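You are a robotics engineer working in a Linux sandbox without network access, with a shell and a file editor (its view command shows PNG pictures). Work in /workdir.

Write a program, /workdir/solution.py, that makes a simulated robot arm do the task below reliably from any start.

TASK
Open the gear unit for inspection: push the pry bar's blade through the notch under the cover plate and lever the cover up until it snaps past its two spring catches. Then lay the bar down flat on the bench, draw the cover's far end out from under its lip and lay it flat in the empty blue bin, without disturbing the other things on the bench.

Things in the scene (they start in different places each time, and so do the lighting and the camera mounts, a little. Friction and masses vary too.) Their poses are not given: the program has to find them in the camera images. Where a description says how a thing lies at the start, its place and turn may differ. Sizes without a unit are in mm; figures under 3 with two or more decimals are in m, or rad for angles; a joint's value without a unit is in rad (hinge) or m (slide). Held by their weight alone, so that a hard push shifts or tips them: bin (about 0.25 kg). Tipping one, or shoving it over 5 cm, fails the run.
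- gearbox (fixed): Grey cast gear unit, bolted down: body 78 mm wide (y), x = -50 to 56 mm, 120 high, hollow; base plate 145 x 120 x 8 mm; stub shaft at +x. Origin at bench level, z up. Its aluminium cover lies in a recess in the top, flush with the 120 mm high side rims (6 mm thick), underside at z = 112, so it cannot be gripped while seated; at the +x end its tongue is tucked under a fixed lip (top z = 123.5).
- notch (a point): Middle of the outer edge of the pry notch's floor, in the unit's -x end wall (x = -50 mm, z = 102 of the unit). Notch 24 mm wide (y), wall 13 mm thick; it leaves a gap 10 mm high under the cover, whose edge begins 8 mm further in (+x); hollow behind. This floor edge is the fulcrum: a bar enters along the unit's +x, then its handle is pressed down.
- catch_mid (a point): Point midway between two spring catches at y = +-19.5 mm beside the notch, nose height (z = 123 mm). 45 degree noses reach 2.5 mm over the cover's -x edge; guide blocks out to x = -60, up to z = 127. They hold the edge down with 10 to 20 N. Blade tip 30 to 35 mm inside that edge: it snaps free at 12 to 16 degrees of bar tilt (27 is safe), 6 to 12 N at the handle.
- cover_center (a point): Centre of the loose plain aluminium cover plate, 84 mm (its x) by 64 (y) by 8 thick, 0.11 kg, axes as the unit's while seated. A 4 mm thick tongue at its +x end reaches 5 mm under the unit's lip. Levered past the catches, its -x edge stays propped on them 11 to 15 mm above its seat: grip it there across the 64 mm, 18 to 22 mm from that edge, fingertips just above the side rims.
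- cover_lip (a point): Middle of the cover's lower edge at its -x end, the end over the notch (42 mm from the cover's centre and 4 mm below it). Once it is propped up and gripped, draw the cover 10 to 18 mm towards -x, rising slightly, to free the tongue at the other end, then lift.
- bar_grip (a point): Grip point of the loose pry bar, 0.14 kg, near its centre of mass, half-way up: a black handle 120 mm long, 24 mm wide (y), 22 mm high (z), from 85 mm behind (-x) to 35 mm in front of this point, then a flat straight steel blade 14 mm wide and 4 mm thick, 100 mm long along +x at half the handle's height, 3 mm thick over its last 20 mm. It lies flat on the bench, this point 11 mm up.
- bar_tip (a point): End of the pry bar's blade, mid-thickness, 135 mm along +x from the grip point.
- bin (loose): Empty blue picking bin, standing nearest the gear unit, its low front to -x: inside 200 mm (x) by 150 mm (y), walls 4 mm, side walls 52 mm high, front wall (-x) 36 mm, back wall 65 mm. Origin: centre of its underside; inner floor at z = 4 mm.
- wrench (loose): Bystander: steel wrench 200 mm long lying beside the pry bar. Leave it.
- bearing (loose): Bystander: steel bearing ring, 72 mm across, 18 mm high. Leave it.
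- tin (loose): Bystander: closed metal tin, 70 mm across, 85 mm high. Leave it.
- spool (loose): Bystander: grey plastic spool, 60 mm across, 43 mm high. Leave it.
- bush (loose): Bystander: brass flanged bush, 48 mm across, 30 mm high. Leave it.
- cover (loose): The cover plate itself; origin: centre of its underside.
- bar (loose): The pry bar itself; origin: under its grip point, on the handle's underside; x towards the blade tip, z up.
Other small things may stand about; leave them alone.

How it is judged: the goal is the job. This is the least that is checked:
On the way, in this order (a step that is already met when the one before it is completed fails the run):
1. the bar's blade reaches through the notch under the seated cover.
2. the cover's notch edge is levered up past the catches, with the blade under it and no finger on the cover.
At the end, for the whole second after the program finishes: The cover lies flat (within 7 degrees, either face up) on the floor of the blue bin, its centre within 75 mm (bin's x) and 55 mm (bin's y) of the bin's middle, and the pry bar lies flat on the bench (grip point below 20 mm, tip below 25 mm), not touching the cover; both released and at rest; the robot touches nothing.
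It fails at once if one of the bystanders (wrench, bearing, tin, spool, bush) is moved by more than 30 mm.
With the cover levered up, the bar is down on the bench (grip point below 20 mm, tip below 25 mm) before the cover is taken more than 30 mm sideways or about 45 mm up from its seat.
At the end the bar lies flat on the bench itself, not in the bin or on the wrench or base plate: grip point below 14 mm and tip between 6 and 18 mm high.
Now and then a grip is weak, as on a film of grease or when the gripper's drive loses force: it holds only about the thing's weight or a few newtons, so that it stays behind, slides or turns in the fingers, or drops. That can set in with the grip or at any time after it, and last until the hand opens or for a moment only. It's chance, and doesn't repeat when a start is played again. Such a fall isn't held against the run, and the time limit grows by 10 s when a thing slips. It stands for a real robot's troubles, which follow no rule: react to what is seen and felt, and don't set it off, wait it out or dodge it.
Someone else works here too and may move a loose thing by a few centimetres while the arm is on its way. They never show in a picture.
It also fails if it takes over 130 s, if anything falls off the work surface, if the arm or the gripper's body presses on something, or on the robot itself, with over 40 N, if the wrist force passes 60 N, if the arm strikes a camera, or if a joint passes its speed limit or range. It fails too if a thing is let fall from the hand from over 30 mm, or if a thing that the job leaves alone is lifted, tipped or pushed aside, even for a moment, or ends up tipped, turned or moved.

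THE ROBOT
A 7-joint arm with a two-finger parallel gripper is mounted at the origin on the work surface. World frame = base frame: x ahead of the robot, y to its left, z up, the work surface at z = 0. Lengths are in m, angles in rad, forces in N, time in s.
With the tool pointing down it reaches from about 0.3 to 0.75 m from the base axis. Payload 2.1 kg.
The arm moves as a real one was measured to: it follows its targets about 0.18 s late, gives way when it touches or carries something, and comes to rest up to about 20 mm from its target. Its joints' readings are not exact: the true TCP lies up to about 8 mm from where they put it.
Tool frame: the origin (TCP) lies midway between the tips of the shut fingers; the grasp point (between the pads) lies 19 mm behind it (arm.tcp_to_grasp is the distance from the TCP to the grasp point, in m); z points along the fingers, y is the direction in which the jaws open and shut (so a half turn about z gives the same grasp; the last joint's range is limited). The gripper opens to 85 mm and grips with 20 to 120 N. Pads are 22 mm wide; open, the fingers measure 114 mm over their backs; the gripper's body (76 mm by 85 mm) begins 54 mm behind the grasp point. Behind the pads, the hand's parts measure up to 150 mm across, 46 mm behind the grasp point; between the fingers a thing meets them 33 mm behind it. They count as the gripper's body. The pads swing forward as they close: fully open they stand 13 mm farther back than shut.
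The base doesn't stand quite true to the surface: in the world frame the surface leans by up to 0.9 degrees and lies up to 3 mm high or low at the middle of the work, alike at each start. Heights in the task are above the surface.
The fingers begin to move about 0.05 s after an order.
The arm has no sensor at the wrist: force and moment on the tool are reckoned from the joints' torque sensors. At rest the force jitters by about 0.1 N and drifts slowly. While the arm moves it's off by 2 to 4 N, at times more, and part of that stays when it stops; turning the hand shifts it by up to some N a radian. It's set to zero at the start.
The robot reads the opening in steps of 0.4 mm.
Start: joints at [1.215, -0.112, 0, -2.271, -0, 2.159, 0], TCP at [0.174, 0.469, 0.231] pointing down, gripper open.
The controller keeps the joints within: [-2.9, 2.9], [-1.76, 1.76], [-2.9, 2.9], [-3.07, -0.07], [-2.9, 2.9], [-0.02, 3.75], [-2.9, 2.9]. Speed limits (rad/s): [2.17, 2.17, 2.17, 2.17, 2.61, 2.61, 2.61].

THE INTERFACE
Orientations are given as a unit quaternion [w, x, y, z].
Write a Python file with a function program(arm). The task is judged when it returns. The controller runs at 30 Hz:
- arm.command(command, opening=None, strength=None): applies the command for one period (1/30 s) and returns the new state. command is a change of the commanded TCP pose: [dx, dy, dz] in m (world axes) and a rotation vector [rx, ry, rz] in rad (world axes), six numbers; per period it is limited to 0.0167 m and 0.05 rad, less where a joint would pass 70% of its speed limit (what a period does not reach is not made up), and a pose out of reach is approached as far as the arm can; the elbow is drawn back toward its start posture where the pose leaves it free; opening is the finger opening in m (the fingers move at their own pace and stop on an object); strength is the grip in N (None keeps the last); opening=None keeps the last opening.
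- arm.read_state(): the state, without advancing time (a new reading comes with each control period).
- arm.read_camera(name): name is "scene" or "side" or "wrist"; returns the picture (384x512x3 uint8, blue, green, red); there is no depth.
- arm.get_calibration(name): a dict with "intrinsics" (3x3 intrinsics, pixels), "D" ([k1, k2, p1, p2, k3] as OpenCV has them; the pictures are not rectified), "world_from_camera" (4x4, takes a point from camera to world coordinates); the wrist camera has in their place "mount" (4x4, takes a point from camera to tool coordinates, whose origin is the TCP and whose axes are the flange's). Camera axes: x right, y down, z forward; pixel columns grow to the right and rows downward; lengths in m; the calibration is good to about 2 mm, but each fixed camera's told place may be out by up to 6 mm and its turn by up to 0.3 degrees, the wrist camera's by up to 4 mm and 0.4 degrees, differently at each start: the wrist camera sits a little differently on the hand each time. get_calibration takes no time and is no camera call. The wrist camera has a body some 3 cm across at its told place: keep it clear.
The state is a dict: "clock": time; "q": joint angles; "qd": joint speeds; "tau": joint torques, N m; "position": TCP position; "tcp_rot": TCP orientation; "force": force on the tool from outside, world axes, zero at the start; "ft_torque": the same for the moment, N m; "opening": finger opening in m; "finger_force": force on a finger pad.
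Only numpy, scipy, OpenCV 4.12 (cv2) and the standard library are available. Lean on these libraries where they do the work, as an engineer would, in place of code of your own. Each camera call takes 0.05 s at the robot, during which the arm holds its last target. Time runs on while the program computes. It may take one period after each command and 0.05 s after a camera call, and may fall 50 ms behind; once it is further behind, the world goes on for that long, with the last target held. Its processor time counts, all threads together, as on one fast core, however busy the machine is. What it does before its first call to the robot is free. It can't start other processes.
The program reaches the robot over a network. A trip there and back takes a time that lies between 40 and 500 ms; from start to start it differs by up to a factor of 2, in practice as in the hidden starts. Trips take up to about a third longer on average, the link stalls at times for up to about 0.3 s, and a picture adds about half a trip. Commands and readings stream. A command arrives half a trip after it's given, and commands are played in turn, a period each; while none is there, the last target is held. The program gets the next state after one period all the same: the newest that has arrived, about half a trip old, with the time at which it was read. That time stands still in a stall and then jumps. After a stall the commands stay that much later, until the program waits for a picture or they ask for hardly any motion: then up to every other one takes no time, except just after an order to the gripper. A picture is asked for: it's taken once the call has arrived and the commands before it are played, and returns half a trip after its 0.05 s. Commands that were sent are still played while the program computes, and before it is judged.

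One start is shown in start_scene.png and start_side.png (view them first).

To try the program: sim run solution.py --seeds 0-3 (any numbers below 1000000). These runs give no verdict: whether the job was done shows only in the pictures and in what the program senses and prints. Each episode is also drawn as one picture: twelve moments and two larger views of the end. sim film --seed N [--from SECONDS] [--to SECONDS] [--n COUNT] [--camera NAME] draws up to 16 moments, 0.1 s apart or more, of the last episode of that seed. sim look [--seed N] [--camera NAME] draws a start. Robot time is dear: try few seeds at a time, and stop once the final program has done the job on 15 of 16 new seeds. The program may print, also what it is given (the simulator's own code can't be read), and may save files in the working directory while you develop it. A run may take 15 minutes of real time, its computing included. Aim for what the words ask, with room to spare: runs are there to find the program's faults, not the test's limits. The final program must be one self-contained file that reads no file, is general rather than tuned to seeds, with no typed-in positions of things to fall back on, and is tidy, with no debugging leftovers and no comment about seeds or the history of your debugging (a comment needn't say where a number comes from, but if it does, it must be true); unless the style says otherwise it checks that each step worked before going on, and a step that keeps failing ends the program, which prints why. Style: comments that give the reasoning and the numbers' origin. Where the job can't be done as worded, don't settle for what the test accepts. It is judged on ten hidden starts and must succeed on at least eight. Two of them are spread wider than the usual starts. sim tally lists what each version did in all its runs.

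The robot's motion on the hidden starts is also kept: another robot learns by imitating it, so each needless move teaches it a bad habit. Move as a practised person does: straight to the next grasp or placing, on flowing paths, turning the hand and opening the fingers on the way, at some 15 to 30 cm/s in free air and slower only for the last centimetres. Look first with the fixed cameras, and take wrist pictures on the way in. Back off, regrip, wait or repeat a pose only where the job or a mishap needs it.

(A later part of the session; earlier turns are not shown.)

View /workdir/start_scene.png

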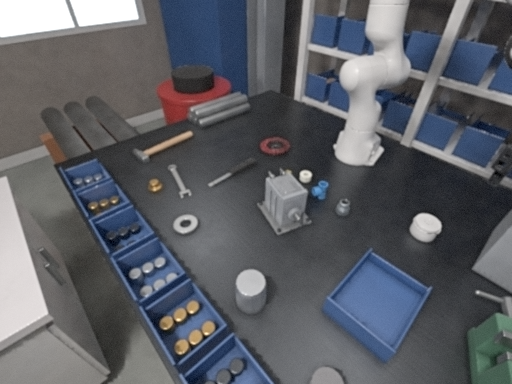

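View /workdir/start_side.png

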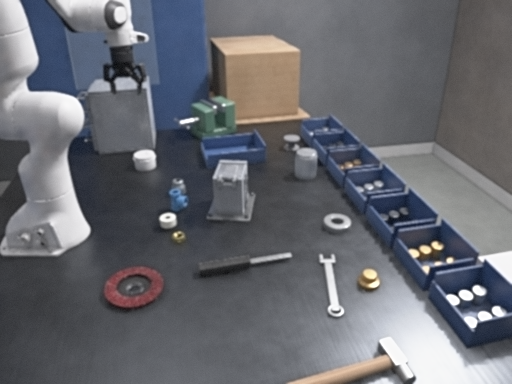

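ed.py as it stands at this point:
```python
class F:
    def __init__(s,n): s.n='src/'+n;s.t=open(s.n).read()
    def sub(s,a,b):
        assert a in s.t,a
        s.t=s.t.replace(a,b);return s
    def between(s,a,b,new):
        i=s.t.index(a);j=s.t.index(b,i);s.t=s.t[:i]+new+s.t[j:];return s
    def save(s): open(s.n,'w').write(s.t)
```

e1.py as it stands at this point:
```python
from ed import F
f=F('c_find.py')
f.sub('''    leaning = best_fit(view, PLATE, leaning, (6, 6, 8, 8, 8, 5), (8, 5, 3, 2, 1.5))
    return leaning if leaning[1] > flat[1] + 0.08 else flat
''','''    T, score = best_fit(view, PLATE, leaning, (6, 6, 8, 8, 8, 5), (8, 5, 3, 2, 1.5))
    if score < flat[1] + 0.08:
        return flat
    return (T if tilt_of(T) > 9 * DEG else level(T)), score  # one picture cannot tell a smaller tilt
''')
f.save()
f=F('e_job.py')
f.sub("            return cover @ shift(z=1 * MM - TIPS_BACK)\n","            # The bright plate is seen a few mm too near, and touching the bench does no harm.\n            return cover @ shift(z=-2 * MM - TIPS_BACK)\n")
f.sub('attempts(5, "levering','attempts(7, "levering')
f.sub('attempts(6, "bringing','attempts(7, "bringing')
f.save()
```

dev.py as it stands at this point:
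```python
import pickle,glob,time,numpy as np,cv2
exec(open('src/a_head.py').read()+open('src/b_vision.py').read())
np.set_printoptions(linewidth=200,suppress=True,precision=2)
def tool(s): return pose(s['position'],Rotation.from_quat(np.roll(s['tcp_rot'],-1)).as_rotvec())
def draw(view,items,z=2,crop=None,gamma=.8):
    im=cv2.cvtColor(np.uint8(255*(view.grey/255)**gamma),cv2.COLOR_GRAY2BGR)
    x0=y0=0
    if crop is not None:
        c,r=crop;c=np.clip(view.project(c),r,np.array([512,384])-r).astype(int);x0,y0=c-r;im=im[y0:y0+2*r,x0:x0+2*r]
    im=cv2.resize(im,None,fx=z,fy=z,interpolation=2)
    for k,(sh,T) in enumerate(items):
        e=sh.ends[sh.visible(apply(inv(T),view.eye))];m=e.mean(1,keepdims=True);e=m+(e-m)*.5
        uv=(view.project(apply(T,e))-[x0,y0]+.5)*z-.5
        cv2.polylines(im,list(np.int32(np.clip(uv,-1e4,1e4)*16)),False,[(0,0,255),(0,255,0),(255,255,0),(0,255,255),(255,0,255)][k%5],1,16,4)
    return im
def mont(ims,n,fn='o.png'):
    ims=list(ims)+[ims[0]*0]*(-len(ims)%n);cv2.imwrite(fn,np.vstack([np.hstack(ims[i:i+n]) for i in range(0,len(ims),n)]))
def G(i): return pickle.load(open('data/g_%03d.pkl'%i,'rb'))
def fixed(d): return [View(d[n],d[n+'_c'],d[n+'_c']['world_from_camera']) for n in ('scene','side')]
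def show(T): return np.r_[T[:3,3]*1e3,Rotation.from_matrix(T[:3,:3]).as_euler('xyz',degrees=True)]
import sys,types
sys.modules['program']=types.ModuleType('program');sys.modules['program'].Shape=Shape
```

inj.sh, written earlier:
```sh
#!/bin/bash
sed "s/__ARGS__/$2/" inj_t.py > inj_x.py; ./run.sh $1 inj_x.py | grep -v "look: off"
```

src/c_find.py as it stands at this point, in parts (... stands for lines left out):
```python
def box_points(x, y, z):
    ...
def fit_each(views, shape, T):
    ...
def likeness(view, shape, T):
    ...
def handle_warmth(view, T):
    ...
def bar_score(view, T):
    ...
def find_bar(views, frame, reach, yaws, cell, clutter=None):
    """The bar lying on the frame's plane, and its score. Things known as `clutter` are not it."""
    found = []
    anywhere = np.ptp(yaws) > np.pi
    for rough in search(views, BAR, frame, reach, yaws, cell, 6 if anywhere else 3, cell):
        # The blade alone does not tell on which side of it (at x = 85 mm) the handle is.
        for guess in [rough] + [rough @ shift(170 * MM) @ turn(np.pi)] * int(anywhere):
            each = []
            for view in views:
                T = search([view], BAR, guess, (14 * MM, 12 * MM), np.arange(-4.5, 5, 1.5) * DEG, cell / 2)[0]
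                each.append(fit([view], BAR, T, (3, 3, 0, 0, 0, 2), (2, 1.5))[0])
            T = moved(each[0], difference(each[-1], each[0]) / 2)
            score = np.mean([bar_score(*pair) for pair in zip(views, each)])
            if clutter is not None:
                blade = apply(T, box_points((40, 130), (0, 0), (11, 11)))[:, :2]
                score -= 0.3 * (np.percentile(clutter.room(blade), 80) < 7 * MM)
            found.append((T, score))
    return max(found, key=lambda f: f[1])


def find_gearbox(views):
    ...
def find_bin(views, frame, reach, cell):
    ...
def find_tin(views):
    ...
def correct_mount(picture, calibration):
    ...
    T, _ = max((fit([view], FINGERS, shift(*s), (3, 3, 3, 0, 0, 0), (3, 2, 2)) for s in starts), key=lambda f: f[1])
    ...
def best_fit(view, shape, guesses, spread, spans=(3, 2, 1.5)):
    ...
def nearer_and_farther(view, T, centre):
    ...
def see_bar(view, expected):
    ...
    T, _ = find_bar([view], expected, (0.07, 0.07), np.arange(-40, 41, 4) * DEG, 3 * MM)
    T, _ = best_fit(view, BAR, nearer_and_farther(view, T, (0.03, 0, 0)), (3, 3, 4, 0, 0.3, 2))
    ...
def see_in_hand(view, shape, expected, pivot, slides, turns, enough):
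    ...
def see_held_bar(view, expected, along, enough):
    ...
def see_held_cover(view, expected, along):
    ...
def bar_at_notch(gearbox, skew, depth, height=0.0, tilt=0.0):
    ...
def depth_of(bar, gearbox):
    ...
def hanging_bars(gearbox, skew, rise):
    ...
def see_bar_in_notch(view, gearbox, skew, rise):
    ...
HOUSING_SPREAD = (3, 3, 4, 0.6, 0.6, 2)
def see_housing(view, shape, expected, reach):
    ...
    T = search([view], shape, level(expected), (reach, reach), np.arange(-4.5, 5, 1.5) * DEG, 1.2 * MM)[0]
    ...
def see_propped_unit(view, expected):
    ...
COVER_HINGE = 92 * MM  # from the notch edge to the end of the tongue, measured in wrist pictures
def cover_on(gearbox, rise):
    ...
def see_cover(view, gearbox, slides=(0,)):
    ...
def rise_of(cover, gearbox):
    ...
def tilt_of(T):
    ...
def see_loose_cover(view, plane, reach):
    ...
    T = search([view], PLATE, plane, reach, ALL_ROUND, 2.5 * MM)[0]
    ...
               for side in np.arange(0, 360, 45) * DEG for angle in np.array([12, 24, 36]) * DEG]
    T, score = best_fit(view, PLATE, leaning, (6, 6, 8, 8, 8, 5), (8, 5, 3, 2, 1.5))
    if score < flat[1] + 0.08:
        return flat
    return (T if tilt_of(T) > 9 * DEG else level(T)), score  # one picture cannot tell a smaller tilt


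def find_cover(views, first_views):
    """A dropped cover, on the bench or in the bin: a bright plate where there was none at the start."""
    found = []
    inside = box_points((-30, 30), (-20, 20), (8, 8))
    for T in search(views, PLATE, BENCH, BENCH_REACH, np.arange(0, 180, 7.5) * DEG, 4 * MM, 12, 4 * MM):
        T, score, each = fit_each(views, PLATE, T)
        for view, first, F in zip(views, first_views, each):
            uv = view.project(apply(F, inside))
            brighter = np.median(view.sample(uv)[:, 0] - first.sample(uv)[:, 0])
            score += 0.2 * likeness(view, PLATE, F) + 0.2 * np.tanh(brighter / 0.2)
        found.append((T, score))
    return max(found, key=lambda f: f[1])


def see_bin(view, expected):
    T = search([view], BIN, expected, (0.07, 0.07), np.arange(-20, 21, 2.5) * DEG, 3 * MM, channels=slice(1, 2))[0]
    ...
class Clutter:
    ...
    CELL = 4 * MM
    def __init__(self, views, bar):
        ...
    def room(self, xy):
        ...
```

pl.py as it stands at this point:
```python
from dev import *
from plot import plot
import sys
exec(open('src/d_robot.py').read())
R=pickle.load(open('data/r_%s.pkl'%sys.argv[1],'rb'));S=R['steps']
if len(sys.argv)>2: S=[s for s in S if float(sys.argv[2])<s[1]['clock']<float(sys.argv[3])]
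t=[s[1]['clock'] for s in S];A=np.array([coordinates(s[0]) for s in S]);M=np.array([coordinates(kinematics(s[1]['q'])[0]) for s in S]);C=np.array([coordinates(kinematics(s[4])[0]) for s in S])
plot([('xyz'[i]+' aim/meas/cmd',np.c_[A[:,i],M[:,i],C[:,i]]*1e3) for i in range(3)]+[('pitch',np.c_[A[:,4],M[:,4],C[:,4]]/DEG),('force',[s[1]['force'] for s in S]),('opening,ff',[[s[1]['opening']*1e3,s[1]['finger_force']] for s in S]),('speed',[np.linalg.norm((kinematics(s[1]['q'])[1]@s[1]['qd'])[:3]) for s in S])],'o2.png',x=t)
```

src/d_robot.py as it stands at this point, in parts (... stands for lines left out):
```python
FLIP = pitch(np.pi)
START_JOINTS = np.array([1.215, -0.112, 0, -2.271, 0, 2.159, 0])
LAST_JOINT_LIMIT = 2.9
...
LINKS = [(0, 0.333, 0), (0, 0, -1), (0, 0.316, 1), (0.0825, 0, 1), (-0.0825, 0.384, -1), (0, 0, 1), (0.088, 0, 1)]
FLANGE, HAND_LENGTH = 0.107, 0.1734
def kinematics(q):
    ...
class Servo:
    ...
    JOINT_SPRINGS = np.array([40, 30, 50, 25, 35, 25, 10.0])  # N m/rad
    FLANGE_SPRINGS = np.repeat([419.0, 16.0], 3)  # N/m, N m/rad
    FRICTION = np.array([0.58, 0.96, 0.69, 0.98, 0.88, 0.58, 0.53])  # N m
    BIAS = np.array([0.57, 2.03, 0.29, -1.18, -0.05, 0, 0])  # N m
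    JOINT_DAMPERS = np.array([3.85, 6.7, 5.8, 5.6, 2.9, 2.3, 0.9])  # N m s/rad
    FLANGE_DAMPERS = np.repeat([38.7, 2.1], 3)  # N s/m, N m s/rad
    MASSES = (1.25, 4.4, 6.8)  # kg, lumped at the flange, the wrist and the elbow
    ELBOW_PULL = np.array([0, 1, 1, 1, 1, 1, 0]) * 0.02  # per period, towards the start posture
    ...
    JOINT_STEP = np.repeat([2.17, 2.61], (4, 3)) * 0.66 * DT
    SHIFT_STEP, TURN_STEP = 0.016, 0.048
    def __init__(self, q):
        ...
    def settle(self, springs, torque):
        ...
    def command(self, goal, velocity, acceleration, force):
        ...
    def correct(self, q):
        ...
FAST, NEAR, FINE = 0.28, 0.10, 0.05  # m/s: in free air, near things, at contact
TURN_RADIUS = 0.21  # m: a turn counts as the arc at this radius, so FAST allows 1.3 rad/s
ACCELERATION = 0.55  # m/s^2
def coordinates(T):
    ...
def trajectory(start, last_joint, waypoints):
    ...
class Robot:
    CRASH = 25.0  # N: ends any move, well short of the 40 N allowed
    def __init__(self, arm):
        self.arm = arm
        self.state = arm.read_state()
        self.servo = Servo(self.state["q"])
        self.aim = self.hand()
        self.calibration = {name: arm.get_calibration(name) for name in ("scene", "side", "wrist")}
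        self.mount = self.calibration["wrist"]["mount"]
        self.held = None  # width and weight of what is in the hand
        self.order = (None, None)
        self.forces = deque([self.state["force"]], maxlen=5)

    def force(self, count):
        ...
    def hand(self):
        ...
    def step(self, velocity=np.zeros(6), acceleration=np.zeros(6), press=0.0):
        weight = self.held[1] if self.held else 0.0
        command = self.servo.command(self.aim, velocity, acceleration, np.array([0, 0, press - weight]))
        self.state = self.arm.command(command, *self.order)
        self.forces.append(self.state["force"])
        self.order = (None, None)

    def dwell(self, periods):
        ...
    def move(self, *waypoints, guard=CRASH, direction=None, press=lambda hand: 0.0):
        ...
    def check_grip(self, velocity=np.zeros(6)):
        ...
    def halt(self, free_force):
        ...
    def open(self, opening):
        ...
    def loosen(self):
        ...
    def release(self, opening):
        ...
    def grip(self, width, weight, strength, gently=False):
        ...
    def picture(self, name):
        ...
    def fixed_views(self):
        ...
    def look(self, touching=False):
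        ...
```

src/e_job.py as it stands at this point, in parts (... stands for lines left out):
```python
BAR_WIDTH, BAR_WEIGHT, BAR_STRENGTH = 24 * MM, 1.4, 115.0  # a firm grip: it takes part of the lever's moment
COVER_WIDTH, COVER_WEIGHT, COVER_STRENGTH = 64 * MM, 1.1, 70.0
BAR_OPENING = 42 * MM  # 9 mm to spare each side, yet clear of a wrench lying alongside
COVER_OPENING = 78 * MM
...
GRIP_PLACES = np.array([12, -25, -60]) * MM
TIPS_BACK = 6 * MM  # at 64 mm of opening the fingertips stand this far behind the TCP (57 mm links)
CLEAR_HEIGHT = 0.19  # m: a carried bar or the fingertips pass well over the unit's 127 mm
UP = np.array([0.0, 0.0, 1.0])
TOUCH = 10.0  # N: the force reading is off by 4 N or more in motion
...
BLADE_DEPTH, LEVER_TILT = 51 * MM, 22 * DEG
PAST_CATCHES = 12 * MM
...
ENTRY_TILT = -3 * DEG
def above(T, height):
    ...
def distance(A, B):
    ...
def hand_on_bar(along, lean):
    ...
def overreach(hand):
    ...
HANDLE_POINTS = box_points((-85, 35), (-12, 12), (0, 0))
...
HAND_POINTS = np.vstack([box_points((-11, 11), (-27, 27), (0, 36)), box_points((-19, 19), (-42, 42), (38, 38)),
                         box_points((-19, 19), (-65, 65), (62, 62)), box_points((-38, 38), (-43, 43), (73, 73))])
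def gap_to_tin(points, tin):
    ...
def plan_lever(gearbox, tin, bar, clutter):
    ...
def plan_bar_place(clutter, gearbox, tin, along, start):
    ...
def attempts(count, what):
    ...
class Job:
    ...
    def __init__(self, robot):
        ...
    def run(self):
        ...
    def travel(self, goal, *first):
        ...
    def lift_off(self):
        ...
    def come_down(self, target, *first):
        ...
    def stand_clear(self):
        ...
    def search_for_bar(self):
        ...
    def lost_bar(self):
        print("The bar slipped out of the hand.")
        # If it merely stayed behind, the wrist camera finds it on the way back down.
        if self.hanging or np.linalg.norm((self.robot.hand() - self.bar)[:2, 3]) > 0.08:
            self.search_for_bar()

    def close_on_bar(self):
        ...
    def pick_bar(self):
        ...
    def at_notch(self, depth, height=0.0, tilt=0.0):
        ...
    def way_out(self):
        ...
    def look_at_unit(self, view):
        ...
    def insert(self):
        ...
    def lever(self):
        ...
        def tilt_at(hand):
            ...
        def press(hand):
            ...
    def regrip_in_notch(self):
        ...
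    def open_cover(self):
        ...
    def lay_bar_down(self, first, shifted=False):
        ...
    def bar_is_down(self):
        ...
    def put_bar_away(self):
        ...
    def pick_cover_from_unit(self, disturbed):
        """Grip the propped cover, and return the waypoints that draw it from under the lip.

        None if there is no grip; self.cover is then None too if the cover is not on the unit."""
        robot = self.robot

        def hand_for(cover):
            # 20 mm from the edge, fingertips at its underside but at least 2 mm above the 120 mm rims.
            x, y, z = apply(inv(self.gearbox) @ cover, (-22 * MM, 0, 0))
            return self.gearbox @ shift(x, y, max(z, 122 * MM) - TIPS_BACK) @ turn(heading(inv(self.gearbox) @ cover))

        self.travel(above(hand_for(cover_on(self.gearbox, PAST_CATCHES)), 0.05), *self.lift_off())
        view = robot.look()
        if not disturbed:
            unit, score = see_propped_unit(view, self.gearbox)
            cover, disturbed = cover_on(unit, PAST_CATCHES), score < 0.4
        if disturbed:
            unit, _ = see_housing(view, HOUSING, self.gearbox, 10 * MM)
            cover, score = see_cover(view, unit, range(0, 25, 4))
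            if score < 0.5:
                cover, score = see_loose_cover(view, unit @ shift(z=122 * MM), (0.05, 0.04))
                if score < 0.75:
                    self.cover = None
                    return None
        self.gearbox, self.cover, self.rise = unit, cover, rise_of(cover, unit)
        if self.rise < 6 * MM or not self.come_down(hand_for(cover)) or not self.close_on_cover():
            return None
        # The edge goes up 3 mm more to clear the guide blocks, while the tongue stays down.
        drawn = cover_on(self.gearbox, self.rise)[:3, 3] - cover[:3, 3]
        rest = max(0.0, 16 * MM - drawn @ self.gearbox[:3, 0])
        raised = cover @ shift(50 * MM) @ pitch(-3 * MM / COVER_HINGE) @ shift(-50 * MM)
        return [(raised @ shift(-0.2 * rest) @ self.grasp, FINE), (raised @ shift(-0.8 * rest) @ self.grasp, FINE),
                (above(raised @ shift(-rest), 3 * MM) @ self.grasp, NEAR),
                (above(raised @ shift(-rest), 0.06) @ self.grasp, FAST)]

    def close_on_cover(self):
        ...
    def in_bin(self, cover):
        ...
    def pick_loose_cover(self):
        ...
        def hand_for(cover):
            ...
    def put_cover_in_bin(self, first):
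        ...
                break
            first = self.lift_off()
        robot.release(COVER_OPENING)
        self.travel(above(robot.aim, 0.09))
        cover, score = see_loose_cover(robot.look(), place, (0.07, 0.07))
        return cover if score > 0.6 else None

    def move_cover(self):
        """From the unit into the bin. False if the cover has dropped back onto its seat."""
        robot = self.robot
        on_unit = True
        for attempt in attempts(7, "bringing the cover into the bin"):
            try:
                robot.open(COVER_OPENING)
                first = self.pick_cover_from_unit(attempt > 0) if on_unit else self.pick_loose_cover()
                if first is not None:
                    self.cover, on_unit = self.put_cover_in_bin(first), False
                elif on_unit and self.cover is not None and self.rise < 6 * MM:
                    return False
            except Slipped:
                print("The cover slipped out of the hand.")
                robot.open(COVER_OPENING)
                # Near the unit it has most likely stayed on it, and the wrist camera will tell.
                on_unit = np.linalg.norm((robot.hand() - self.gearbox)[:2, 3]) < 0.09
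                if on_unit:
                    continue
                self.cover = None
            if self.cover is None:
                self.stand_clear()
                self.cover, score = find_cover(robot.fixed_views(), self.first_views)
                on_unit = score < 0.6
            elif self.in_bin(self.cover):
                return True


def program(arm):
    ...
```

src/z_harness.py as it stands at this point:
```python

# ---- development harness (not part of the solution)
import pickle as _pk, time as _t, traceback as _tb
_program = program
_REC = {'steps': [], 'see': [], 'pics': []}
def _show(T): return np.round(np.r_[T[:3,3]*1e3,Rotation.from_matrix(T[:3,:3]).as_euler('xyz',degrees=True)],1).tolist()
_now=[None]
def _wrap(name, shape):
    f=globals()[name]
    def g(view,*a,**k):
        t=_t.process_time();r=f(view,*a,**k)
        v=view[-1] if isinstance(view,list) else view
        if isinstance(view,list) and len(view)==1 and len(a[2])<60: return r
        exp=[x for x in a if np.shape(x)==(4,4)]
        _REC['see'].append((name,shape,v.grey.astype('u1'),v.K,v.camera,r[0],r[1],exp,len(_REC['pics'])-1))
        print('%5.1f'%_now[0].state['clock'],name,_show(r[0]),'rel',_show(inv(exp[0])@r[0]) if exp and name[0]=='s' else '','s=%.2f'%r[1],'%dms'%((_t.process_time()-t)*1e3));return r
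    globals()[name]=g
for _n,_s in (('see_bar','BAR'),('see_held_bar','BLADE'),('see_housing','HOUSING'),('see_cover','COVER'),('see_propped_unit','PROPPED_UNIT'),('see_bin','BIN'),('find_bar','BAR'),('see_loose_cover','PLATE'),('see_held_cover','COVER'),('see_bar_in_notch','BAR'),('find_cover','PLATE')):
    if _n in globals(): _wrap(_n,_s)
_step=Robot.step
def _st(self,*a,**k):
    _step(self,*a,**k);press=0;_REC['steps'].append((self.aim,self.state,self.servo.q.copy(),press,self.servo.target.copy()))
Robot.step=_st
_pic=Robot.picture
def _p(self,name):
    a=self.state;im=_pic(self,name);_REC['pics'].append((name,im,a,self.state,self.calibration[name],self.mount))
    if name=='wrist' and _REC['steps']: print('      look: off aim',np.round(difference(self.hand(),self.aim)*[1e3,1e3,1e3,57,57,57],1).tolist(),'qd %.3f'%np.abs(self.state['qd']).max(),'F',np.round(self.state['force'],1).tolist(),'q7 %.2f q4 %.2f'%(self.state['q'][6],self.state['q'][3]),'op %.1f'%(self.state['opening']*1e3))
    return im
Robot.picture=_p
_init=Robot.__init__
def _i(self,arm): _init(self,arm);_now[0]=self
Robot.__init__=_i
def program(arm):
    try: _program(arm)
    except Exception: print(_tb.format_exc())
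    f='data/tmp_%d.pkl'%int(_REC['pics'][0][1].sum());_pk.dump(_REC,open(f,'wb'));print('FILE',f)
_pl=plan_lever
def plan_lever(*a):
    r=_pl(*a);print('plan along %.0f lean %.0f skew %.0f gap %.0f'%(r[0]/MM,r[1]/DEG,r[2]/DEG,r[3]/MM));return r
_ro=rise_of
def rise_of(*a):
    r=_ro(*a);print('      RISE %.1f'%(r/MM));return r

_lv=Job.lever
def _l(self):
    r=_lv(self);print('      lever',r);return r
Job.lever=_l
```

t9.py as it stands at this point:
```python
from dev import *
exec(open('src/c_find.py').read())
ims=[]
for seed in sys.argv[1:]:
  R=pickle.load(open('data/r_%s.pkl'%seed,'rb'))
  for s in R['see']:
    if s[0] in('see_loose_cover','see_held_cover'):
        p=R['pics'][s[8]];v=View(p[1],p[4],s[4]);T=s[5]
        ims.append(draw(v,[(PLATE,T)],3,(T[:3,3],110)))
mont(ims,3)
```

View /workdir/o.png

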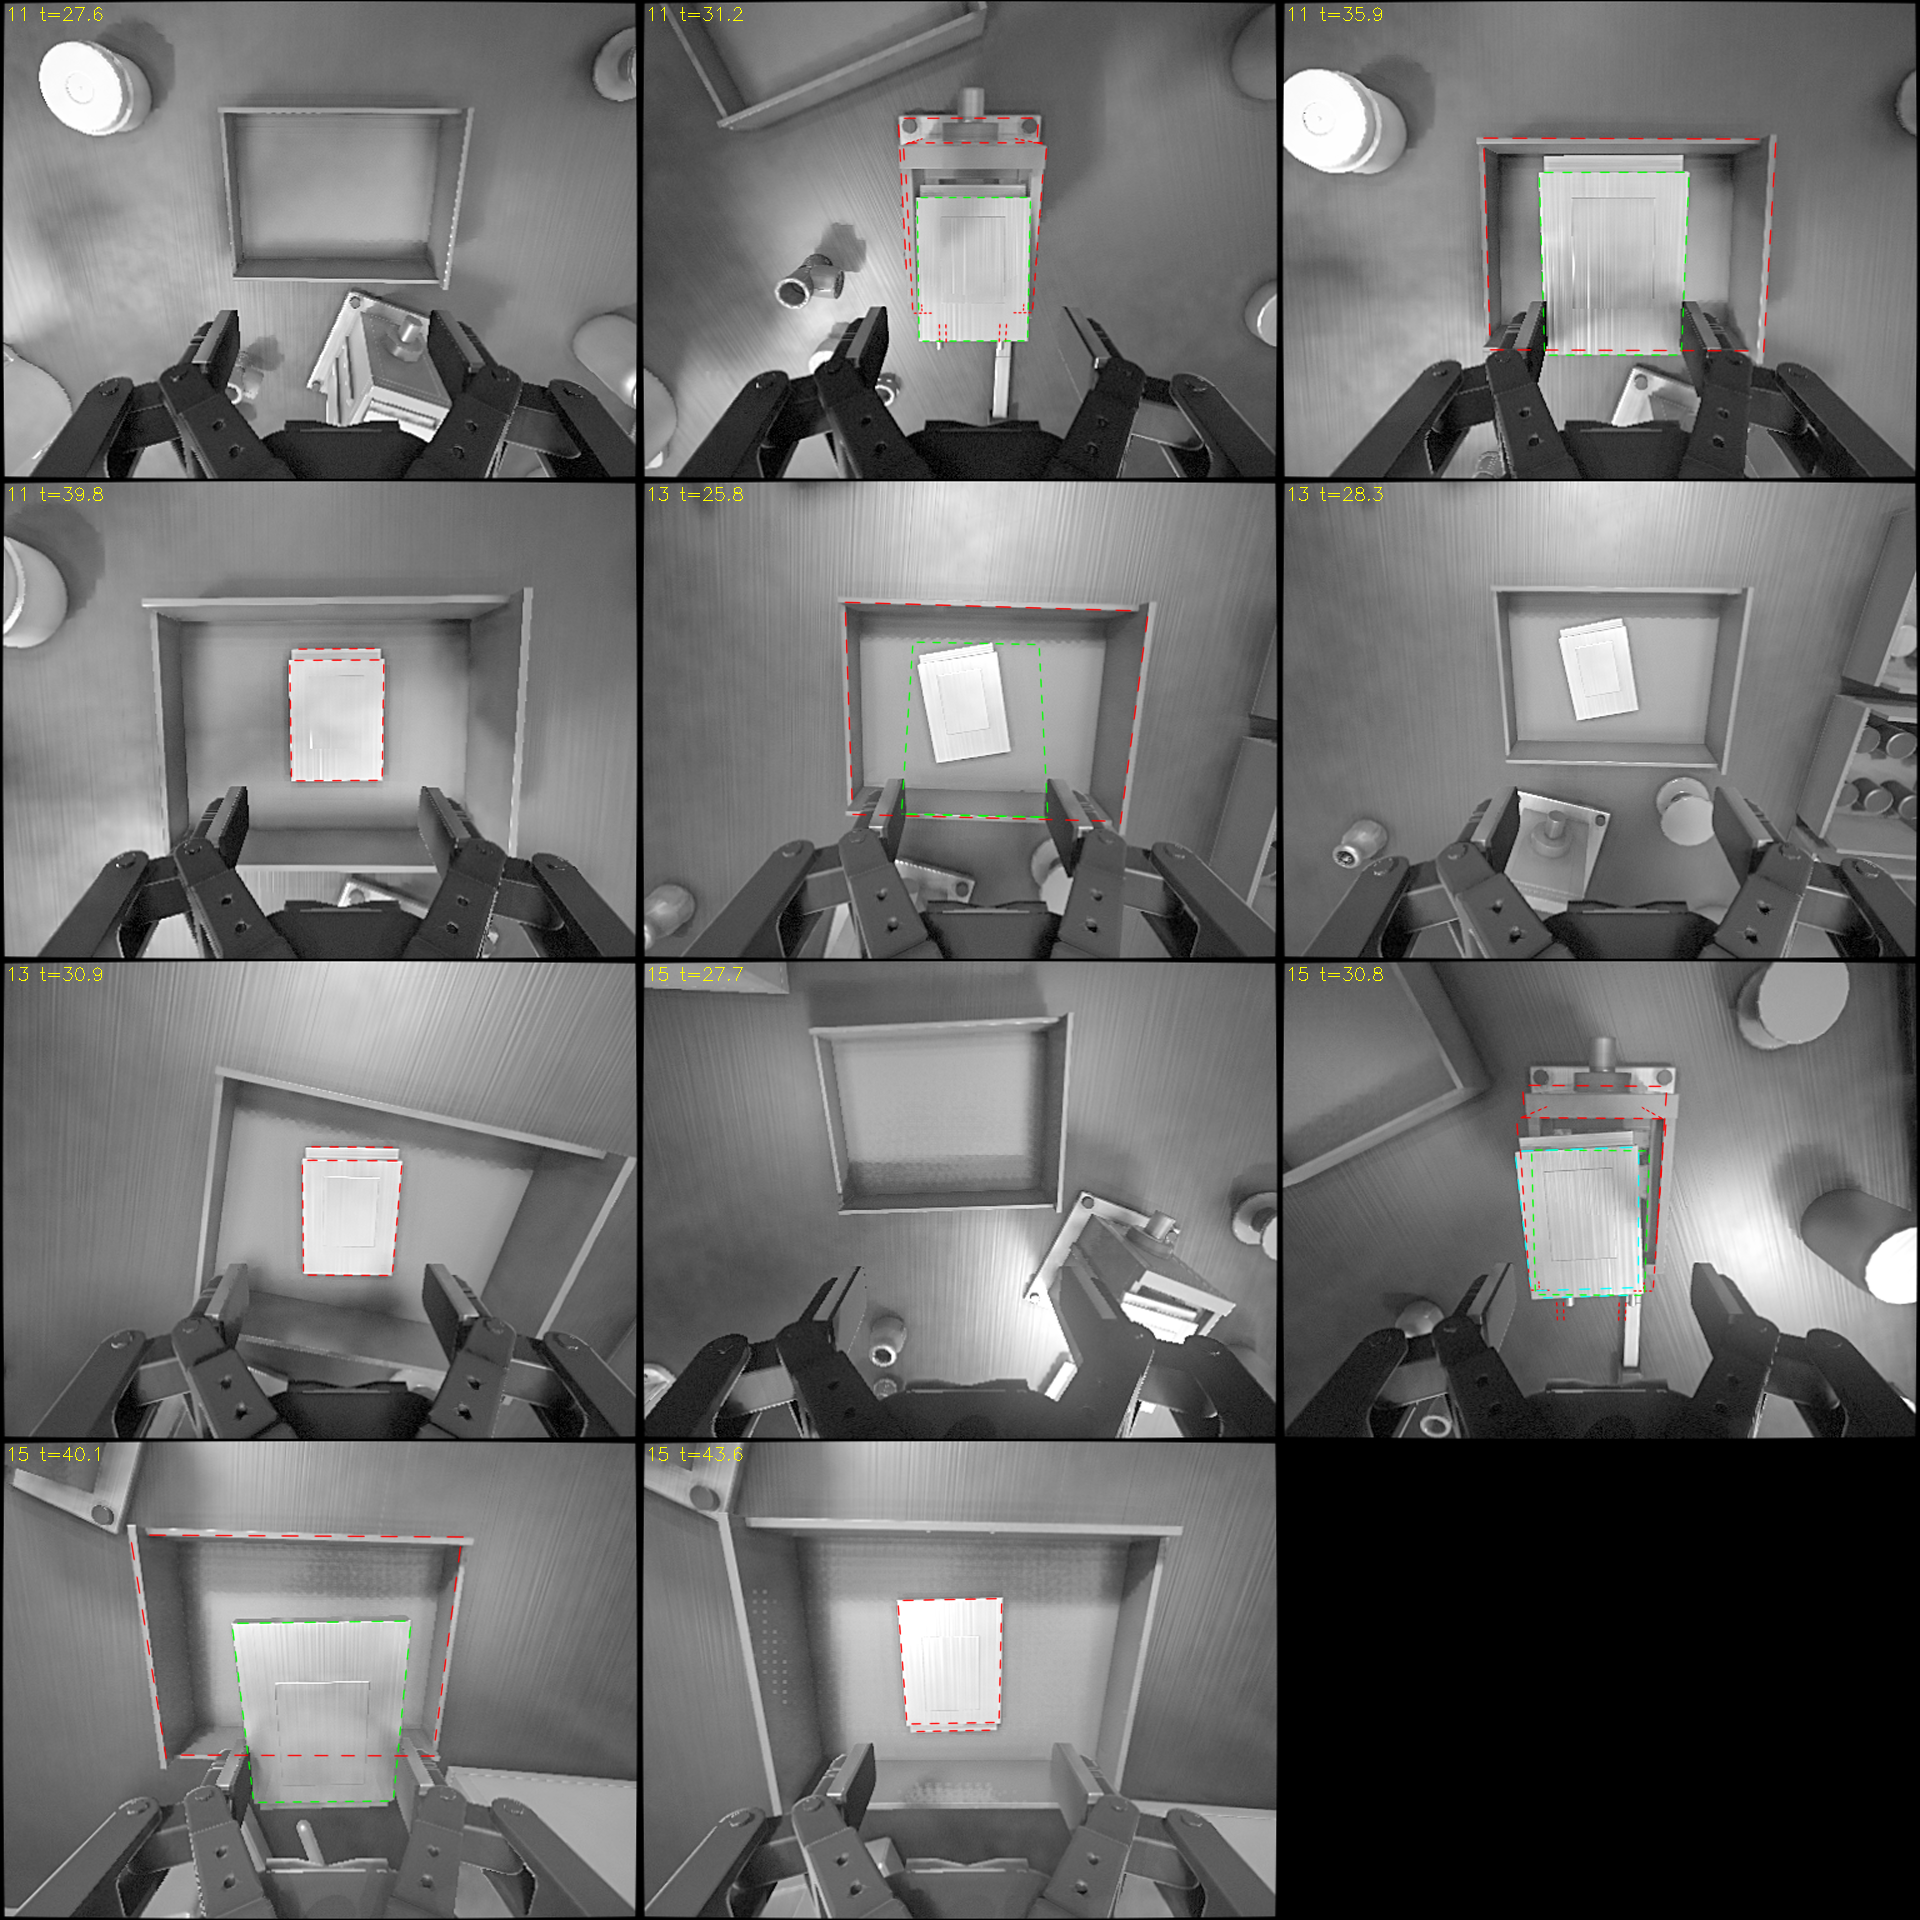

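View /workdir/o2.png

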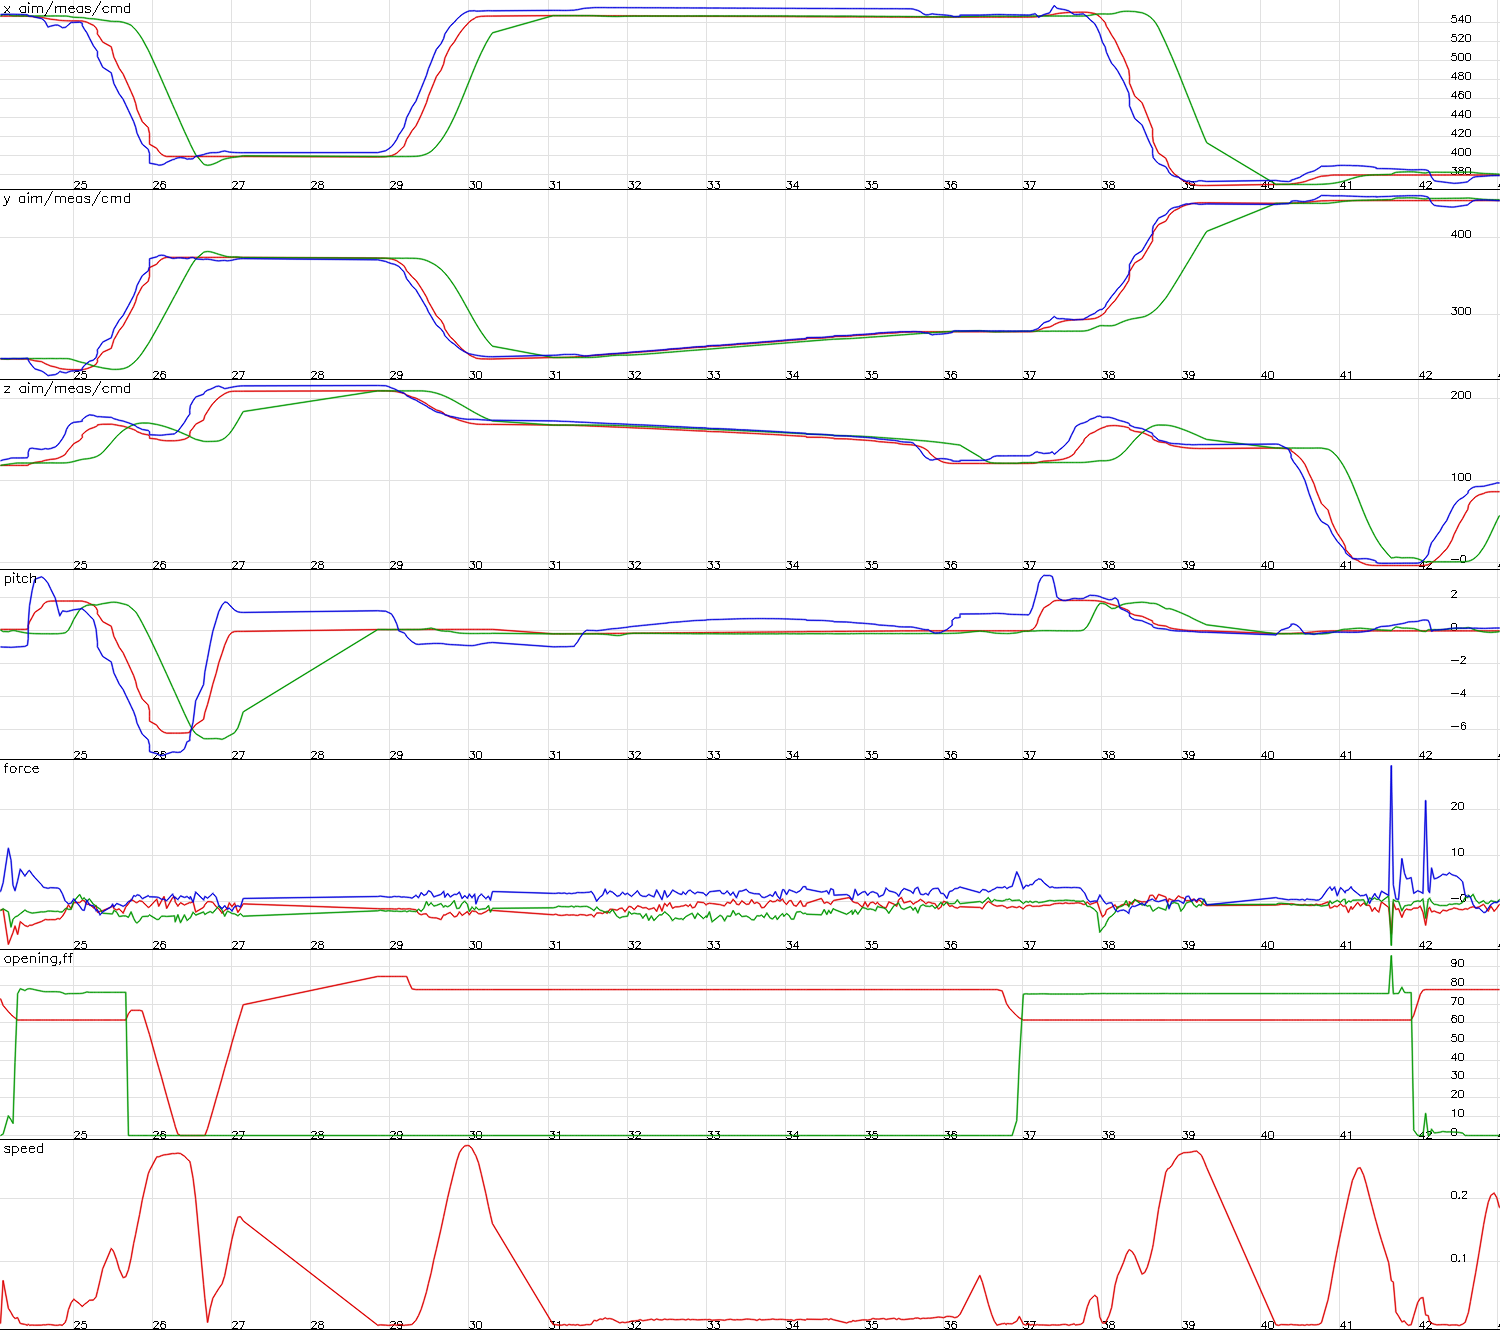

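```bash
cd /workdir; cat > e1.py <<'E'
from ed import F
f=F('c_find.py')
f.between("        for view, first, F in zip(views, first_views, each):","        found.append((T, score))\n    return max(found, key=lambda f: f[1])\n\n\ndef see_bin",'''        news = []
        for view, first, F in zip(views, first_views, each):
            uv = view.project(apply(F, inside))
            brighter = np.median(view.sample(uv)[:, 0] - first.sample(uv)[:, 0])
            news.append(np.tanh(brighter / 0.2) + likeness(view, PLATE, F))
        score += 0.4 * max(news)  # a bin's wall may hide it from one camera
''')
f.sub('''def find_cover(''','''def see_shifted_cover(view, gearbox):
    """The cover after a slip on the unit: in its recess and drawn out more or less, or askew on top."""
    straight = see_cover(view, gearbox, range(0, 25, 4))
    if straight[1] > 0.6:
        return straight
    T = search([view], PLATE, gearbox @ shift(-10 * MM, 0, 124 * MM), (0.04, 0.04), np.arange(-45, 46, 3) * DEG, 2 * MM)[0]
    guesses = [T @ shift(x * MM) @ pitch(-a * DEG) for x in (-6, -3, 0, 3, 6) for a in (0, 5, 10)]
    return max(straight, best_fit(view, COVER, guesses, (3, 3, 3, 4, 3, 2), (4, 3, 1.5)), key=lambda f: f[1])


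def find_cover(''')
f.save()
f=F('d_robot.py')
f.sub('''        self.order = (None, None)
        self.forces = deque''','''        self.held_at = None  # where the pads last bore on something
        self.order = (None, None)
        self.forces = deque''')
f.sub('''        self.forces.append(self.state["force"])
''','''        self.forces.append(self.state["force"])
        if self.state["finger_force"] > 0.5 and self.state["opening"] > 10 * MM:
            self.held_at = self.state["position"]
''')
f.save()
f=F('e_job.py')
f.sub("np.linalg.norm((self.robot.hand() - self.bar)[:2, 3]) > 0.08","np.linalg.norm(self.robot.held_at - self.bar[:3, 3]) > 0.09")
f.between("            # 20 mm from the edge, fingertips at its","        if self.rise < 6 * MM or not self.come_down",'''            # 20 mm from the edge, fingertips 2 mm above the 120 mm rims.
            on_unit = level(inv(self.gearbox) @ cover @ shift(-22 * MM))
            on_unit[2, 3] = 122 * MM - TIPS_BACK
            return self.gearbox @ on_unit

        self.travel(above(hand_for(cover_on(self.gearbox, PAST_CATCHES)), 0.05), *self.lift_off())
        view = robot.look()
        if not disturbed:
            unit, score = see_propped_unit(view, self.gearbox)
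            disturbed = score < 0.4
        if disturbed:
            cover, score = see_shifted_cover(view, self.gearbox)
            if score < 0.45:
                self.cover = None
                return None
        else:
            self.gearbox, cover = unit, cover_on(unit, PAST_CATCHES)
        self.cover, self.rise = cover, rise_of(cover, self.gearbox)
''')
f.between("    def move_cover(self):","def program(arm)",'''    def search_for_cover(self):
        """Look for it on the bench and in the bin. False if it is not seen there."""
        view = self.stand_clear()
        self.cover, score = see_loose_cover(view, shift(*view.eye[:2]), (0.15, 0.15))
        if score > 0.9 and self.in_bin(self.cover):
            return True
        self.cover, score = find_cover(self.robot.fixed_views(), self.first_views)
        return score > 0.85

    def move_cover(self):
        """From the unit into the bin. False if the cover has dropped back onto its seat."""
        robot = self.robot
        on_unit = True
        for attempt in attempts(7, "bringing the cover into the bin"):
            try:
                robot.open(COVER_OPENING)
                first = self.pick_cover_from_unit(attempt > 0) if on_unit else self.pick_loose_cover()
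                if first is not None:
                    self.cover, on_unit = self.put_cover_in_bin(first), False
                elif on_unit and self.cover is not None and self.rise < 6 * MM:
                    return False
                elif not on_unit and self.cover is None:  # a false sighting
                    on_unit = True
                    continue
            except Slipped:
                print("The cover slipped out of the hand.")
                # Lost near the unit, it has most likely stayed on it, and the wrist camera will tell.
                self.cover, on_unit = None, np.linalg.norm(robot.held_at[:2] - self.gearbox[:2, 3]) < 0.06
                if on_unit:
                    continue
            if self.cover is None:
                on_unit = not self.search_for_cover()
            if not on_unit and self.in_bin(self.cover):
                return True


''')
f.save()
f=F('z_harness.py');f.sub("('see_bin','BIN')","('see_shifted_cover','COVER'),('see_bin','BIN')");f.save()
E
python3 e1.py; cat > t9.py <<'E'
from dev import *
exec(open('src/c_find.py').read())
ims=[]
for seed in '9','13','11','15':
  R=pickle.load(open('data/r_%s.pkl'%seed,'rb'));P=R['pics']
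  fx=[View(p[1],p[4],p[4]['world_from_camera']) for p in P if p[0]!='wrist']
  T,s=find_cover(fx[2:4],fx[:2]);print(seed,show(T),s)
  k=[i for i,p in enumerate(P) if p[0]=='scene'][1]-1
  exec(open('src/d_robot.py').read());p=P[k];v=View(p[1],p[4],kinematics(p[3]['q'])[0]@FLIP@p[5]);t=time.time();T,s=see_loose_cover(v,shift(*v.eye[:2]),(.15,.15));print('  wrist',show(T),s,time.time()-t)
  if seed in('11','15'):
    U=[s for s in R['see'] if s[0]=='see_propped_unit'][0][5];s=[s for s in R['see'] if s[0]=='see_cover'][-1];p=P[s[8]];v=View(p[1],p[4],s[4])
    T,sc=see_shifted_cover(v,U);print('  shifted',show(inv(U)@T),sc);ims.append(draw(v,[(COVER,T),(HOUSING,U)],3,(T[:3,3],110)))
mont(ims,2)
E
python3 t9.py
```

View /workdir/o.png

```text
9 [467.39 307.62   0.     0.    -0.    82.52] 1.4401142255377108
  wrist [322.34 574.48   7.01  -9.94   4.72 172.51] 0.5607811487054212 0.10308718681335449
13 [568.44 388.52   0.     0.    -0.   105.16] 1.1674839431501505
  wrist [584.16 384.51   0.43   0.01   0.05 105.  ] 0.9485617719473768 0.03650331497192383
11 [ 735.78 -107.69    0.      0.     -0.     67.46] 0.6950385406590659
  wrist [494.98 271.75   0.1   -0.01   0.01 -90.39] -0.04772185715471805 0.10027360916137695
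  shifted [-13.95  -0.94 124.51   0.06  11.16   0.24] 0.7952372693319548
15 [ 752.66 -111.85    0.      0.     -0.     89.93] 0.5943282531779579
  wrist [429.9  459.33  23.66  -0.11 -33.31 100.97] 0.1285989368978494 0.1002044677734375
  shifted [-11.32  11.43 127.72   0.56   6.06   3.34] 0.8233183948781857
```

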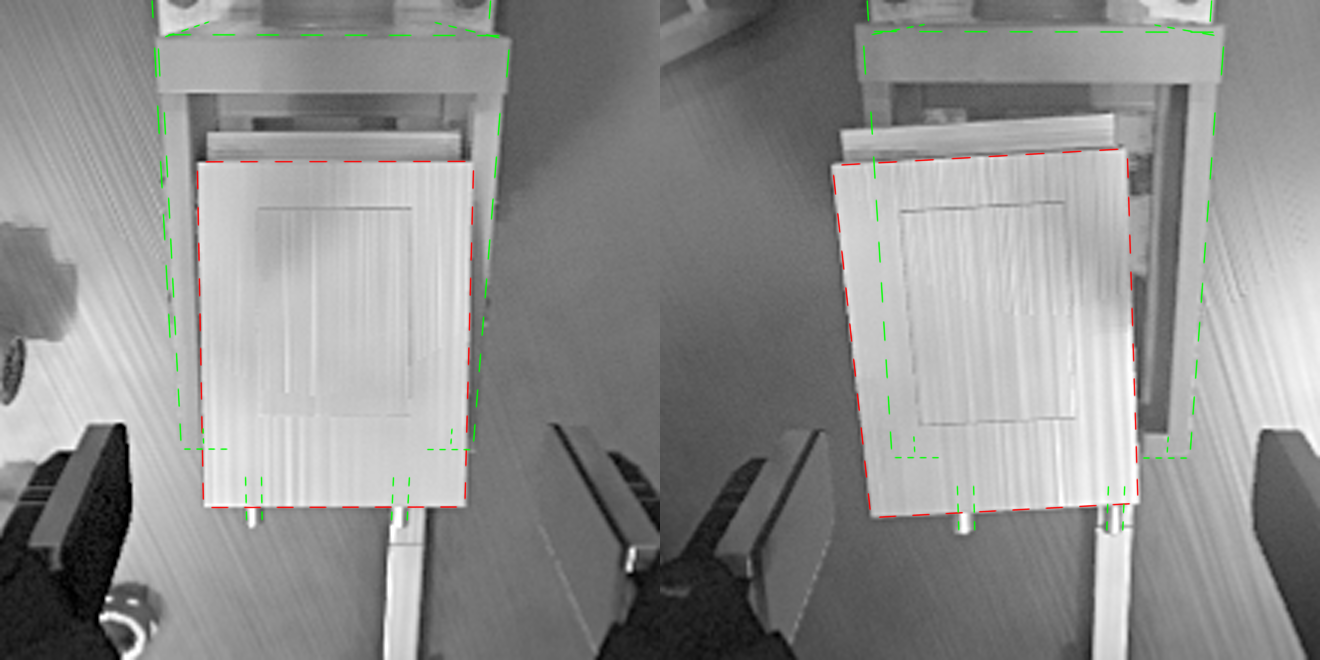

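```bash
cd /workdir; cat > e1.py <<'E'
from ed import F
f=F('e_job.py')
f.between("    def search_for_cover(self):","    def move_cover","")
f.sub('''                on_unit = not self.search_for_cover()
''','''                view = self.stand_clear()
                (self.cover, score), on_unit = see_loose_cover(view, shift(*view.eye[:2]), (0.15, 0.15)), False
                if score < 0.9:
                    # Not right below. The fixed cameras tell where to take the next close look.
                    self.cover, score = find_cover(robot.fixed_views(), self.first_views)
                    on_unit = score < 0.85
                    continue
''')
f.save()
E
python3 e1.py; ./inj.sh 16 "'put_cover_in_bin',45,0.0"; ./inj.sh 17 "'put_bar_away',8,'drop'"; ./inj.sh 18 "'put_bar_away',42,'drop'"
```

```text
seed 16: ran (29.95 s, 1.11 s of it while the program computed)
  peaks (forces smoothed over 0.04 s; joint_speed as a share of its limit): {'wrist_N': 12.06, 'joint_speed': 0.39}; upsets: ['bar was moved 20 mm at 5.1 s']
  printed:
      1.5 find_bar [478.7, -205.9, -0.0, -0.0, 0.0, 68.1] rel  s=1.08 422ms
    plan along 12 lean 18 skew 0 gap 209
      6.5 see_bar [492.2, -219.9, 1.5, 0.0, -0.0, 67.5] rel [-8.0, -17.8, 1.5, 0.0, -0.0, -0.6] s=1.08 55ms
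     11.4 see_held_bar [436.0, 66.5, 143.6, 0.1, -0.1, 83.5] rel [1.3, 0.1, 0.0, -0.0, 0.0, 0.0] s=0.98 4ms
     11.4 see_housing [459.4, 236.8, 3.9, -0.4, -0.1, 82.7] rel [-12.1, -3.2, 3.9, -0.4, -0.1, -0.9] s=0.57 23ms
     15.1 see_housing [457.1, 239.1, 5.2, -0.2, -0.2, 83.1] rel [2.0, 2.5, 1.3, 0.1, -0.1, 0.4] s=0.60 20ms
     15.1 see_cover [457.1, 240.0, 125.9, -0.2, 10.1, 83.4] rel [1.4, -0.4, 120.7, 0.0, 10.3, 0.3] s=0.47 19ms
          RISE 16.2
          lever True
     18.6 see_bar [433.6, -15.5, 2.5, -0.0, -0.0, 82.7] rel [1.4, -3.3, 1.0, -0.0, -0.0, -0.0] s=1.27 55ms
     21.4 see_propped_unit [459.2, 236.3, 4.2, 0.1, -0.1, 82.7] rel [-0.5, 0.1, 0.4, 0.5, -0.0, 0.0] s=0.60 31ms
          RISE 12.0
    INJECT 0.0 24.3 [451.9, 224.5, 168.6, 0.3, 0.7, 84.1]
       ff 18.0 op 63.6
     25.6 see_bin [438.3, 432.7, 0.9, -0.0, 0.0, 0.1] rel [3.7, -15.1, 0.9, -0.0, 0.0, -1.1] s=0.43 8ms
     25.6 see_held_cover [435.7, 461.5, 127.2, -0.0, 26.8, 91.3] rel [12.6, -0.0, -19.3, 0.0, 27.0, 0.1] s=0.43 107ms
    The cover has turned in the hand; laying it down over its low end.
       ff 0.0 op 64.0
       ff 0.0 op 23.3
    The cover slipped out of the hand.
     28.4 see_loose_cover [442.4, 444.4, 0.3, -0.0, 0.0, 90.0] rel [9.3, -62.2, 0.3, -0.0, 0.0, 90.0] s=0.92 35ms
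    Done: the cover is in the bin and the bar on the bench.
seed 16 drawn, picture: /workdir/pics/film_78_16.png
1 run
seed 17: ran (36.64 s, 2.84 s of it while the program computed)
  peaks (forces smoothed over 0.04 s; joint_speed as a share of its limit): {'wrist_N': 31.96, 'joint_speed': 0.53}
  printed:
      1.8 find_bar [511.4, -236.2, -0.0, -0.0, -0.0, -157.4] rel  s=1.09 419ms
    plan along 12 lean 18 skew 0 gap 320
      6.9 see_bar [510.8, -244.7, 3.3, 0.0, 0.0, -158.7] rel [3.8, 7.7, 3.3, 0.0, 0.0, -1.3] s=1.32 63ms
     11.7 see_held_bar [449.3, -138.5, 142.7, 0.1, -0.1, 83.7] rel [-0.6, 0.1, -0.1, -0.0, 0.0, 0.0] s=1.11 3ms
     11.7 see_housing [472.9, 32.6, 0.3, -0.0, 0.1, 83.9] rel [-5.9, -3.5, 0.3, -0.0, 0.1, 0.2] s=0.69 19ms
     15.5 see_housing [470.9, 35.1, 1.3, 0.4, -0.0, 84.2] rel [2.2, 2.3, 1.0, 0.4, -0.1, 0.3] s=0.70 15ms
     15.5 see_cover [472.2, 35.7, 121.9, 0.4, 9.7, 84.6] rel [0.8, -0.4, 120.6, 0.0, 9.8, 0.4] s=0.56 19ms
          RISE 15.7
          lever True
    INJECT drop 15.8 [460.8, -85.4, 75.9, -0.4, -39.9, 84.2]
    The bar slipped out of the hand.
     18.7 find_bar [460.5, -135.5, 0.0, 0.0, 0.0, 83.8] rel  s=0.80 226ms
     20.9 see_housing [470.8, 34.8, 0.8, 0.2, -0.0, 84.2] rel [2.0, 2.4, 0.5, 0.2, -0.1, 0.3] s=0.66 15ms
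     20.9 see_cover [471.2, 35.3, 119.4, 0.2, 7.5, 84.3] rel [0.5, 0.0, 118.6, 0.0, 7.5, 0.0] s=0.58 23ms
          RISE 12.0
     20.9 see_bar_in_notch [457.1, -107.3, 30.9, 1.2, -33.4, 82.3] rel [-142.8, -0.7, 30.1, 1.0, -33.4, -1.8] s=0.62 23ms
     23.0 find_bar [460.3, -148.4, -0.0, -0.0, 0.0, 84.7] rel  s=0.71 213ms
     24.7 find_bar [631.9, -247.4, 0.0, -0.0, -0.0, -106.6] rel  s=0.44 438ms
     27.1 see_housing [471.2, 38.9, -2.3, -0.1, -0.1, 83.5] rel [4.1, -0.1, -3.2, -0.3, -0.1, -0.7] s=0.60 19ms
     27.1 see_cover [471.3, 39.6, 116.2, -0.1, 7.5, 83.7] rel [0.8, -0.3, 118.6, 0.0, 7.6, 0.2] s=0.55 16ms
          RISE 12.2
     27.1 see_bar_in_notch [455.1, -102.9, 27.6, -0.4, -33.4, 84.1] rel [-142.7, 0.0, 30.2, -0.3, -33.3, 0.5] s=0.51 23ms
     29.2 find_bar [482.2, 17.8, -0.0, 0.0, 0.0, -96.4] rel  s=0.78 223ms
     30.8 find_bar [631.9, -248.2, 0.0, -0.0, -0.0, -106.3] rel  s=0.44 418ms
    Stopped: the arm ran into something on its way.
seed 17 drawn, picture: /workdir/pics/film_79_17.png
1 run
seed 18: ran (31.42 s, 1.34 s of it while the program computed)
  peaks (forces smoothed over 0.04 s; joint_speed as a share of its limit): {'wrist_N': 18.73, 'joint_speed': 0.52}; upsets: ['bar was moved 35 mm at 5.4 s']
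  printed:
      1.2 find_bar [404.2, -289.1, 0.0, -0.0, -0.0, -94.7] rel  s=1.09 490ms
    plan along 12 lean 18 skew 0 gap 63
      6.4 see_bar [434.2, -282.8, 2.9, 0.0, 0.0, -95.9] rel [-8.8, 29.4, 2.9, 0.0, 0.0, -1.2] s=1.22 76ms
     12.1 see_held_bar [590.5, 26.3, 141.5, -0.0, -0.1, 72.7] rel [-0.6, 0.3, -0.2, -0.0, 0.1, -0.3] s=1.10 4ms
     12.1 see_housing [648.9, 195.7, 3.5, -0.2, 0.0, 71.4] rel [-6.2, -6.7, 3.5, -0.2, 0.0, -1.7] s=0.63 24ms
     15.6 see_housing [648.0, 197.8, 5.2, -0.1, -0.1, 71.9] rel [1.7, 1.5, 1.7, 0.2, -0.1, 0.5] s=0.62 19ms
     15.6 see_cover [648.8, 199.4, 126.9, -0.1, 11.6, 72.0] rel [2.1, -0.4, 121.8, 0.0, 11.7, 0.1] s=0.61 16ms
          RISE 18.3
          lever True
    INJECT drop 17.0 [587.6, 15.0, 112.0, -0.1, -17.9, 71.4]
    The bar slipped out of the hand.
     19.9 find_bar [603.8, -71.0, 0.0, 0.0, -0.0, 45.6] rel  s=1.26 221ms
     22.2 see_propped_unit [648.7, 193.7, 4.7, -0.1, -0.1, 71.2] rel [-2.0, -0.4, 1.2, 0.1, -0.1, -0.2] s=0.62 39ms
          RISE 12.0
     26.6 see_bin [370.7, 265.8, 0.1, 0.0, 0.0, 2.5] rel [4.1, -7.8, 0.1, 0.0, 0.0, -2.3] s=0.63 8ms
     26.6 see_held_cover [366.0, 276.1, 147.5, -0.0, -0.4, 94.9] rel [3.0, 0.4, 1.3, -0.0, -0.2, 0.1] s=0.76 119ms
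     29.9 see_loose_cover [374.3, 268.4, 5.8, -0.0, 0.1, 92.9] rel [2.4, -3.7, 1.7, -0.0, 0.1, 0.4] s=1.15 27ms
    Done: the cover is in the bin and the bar on the bench.
seed 18 drawn, picture: /workdir/pics/film_80_18.png
1 run
```

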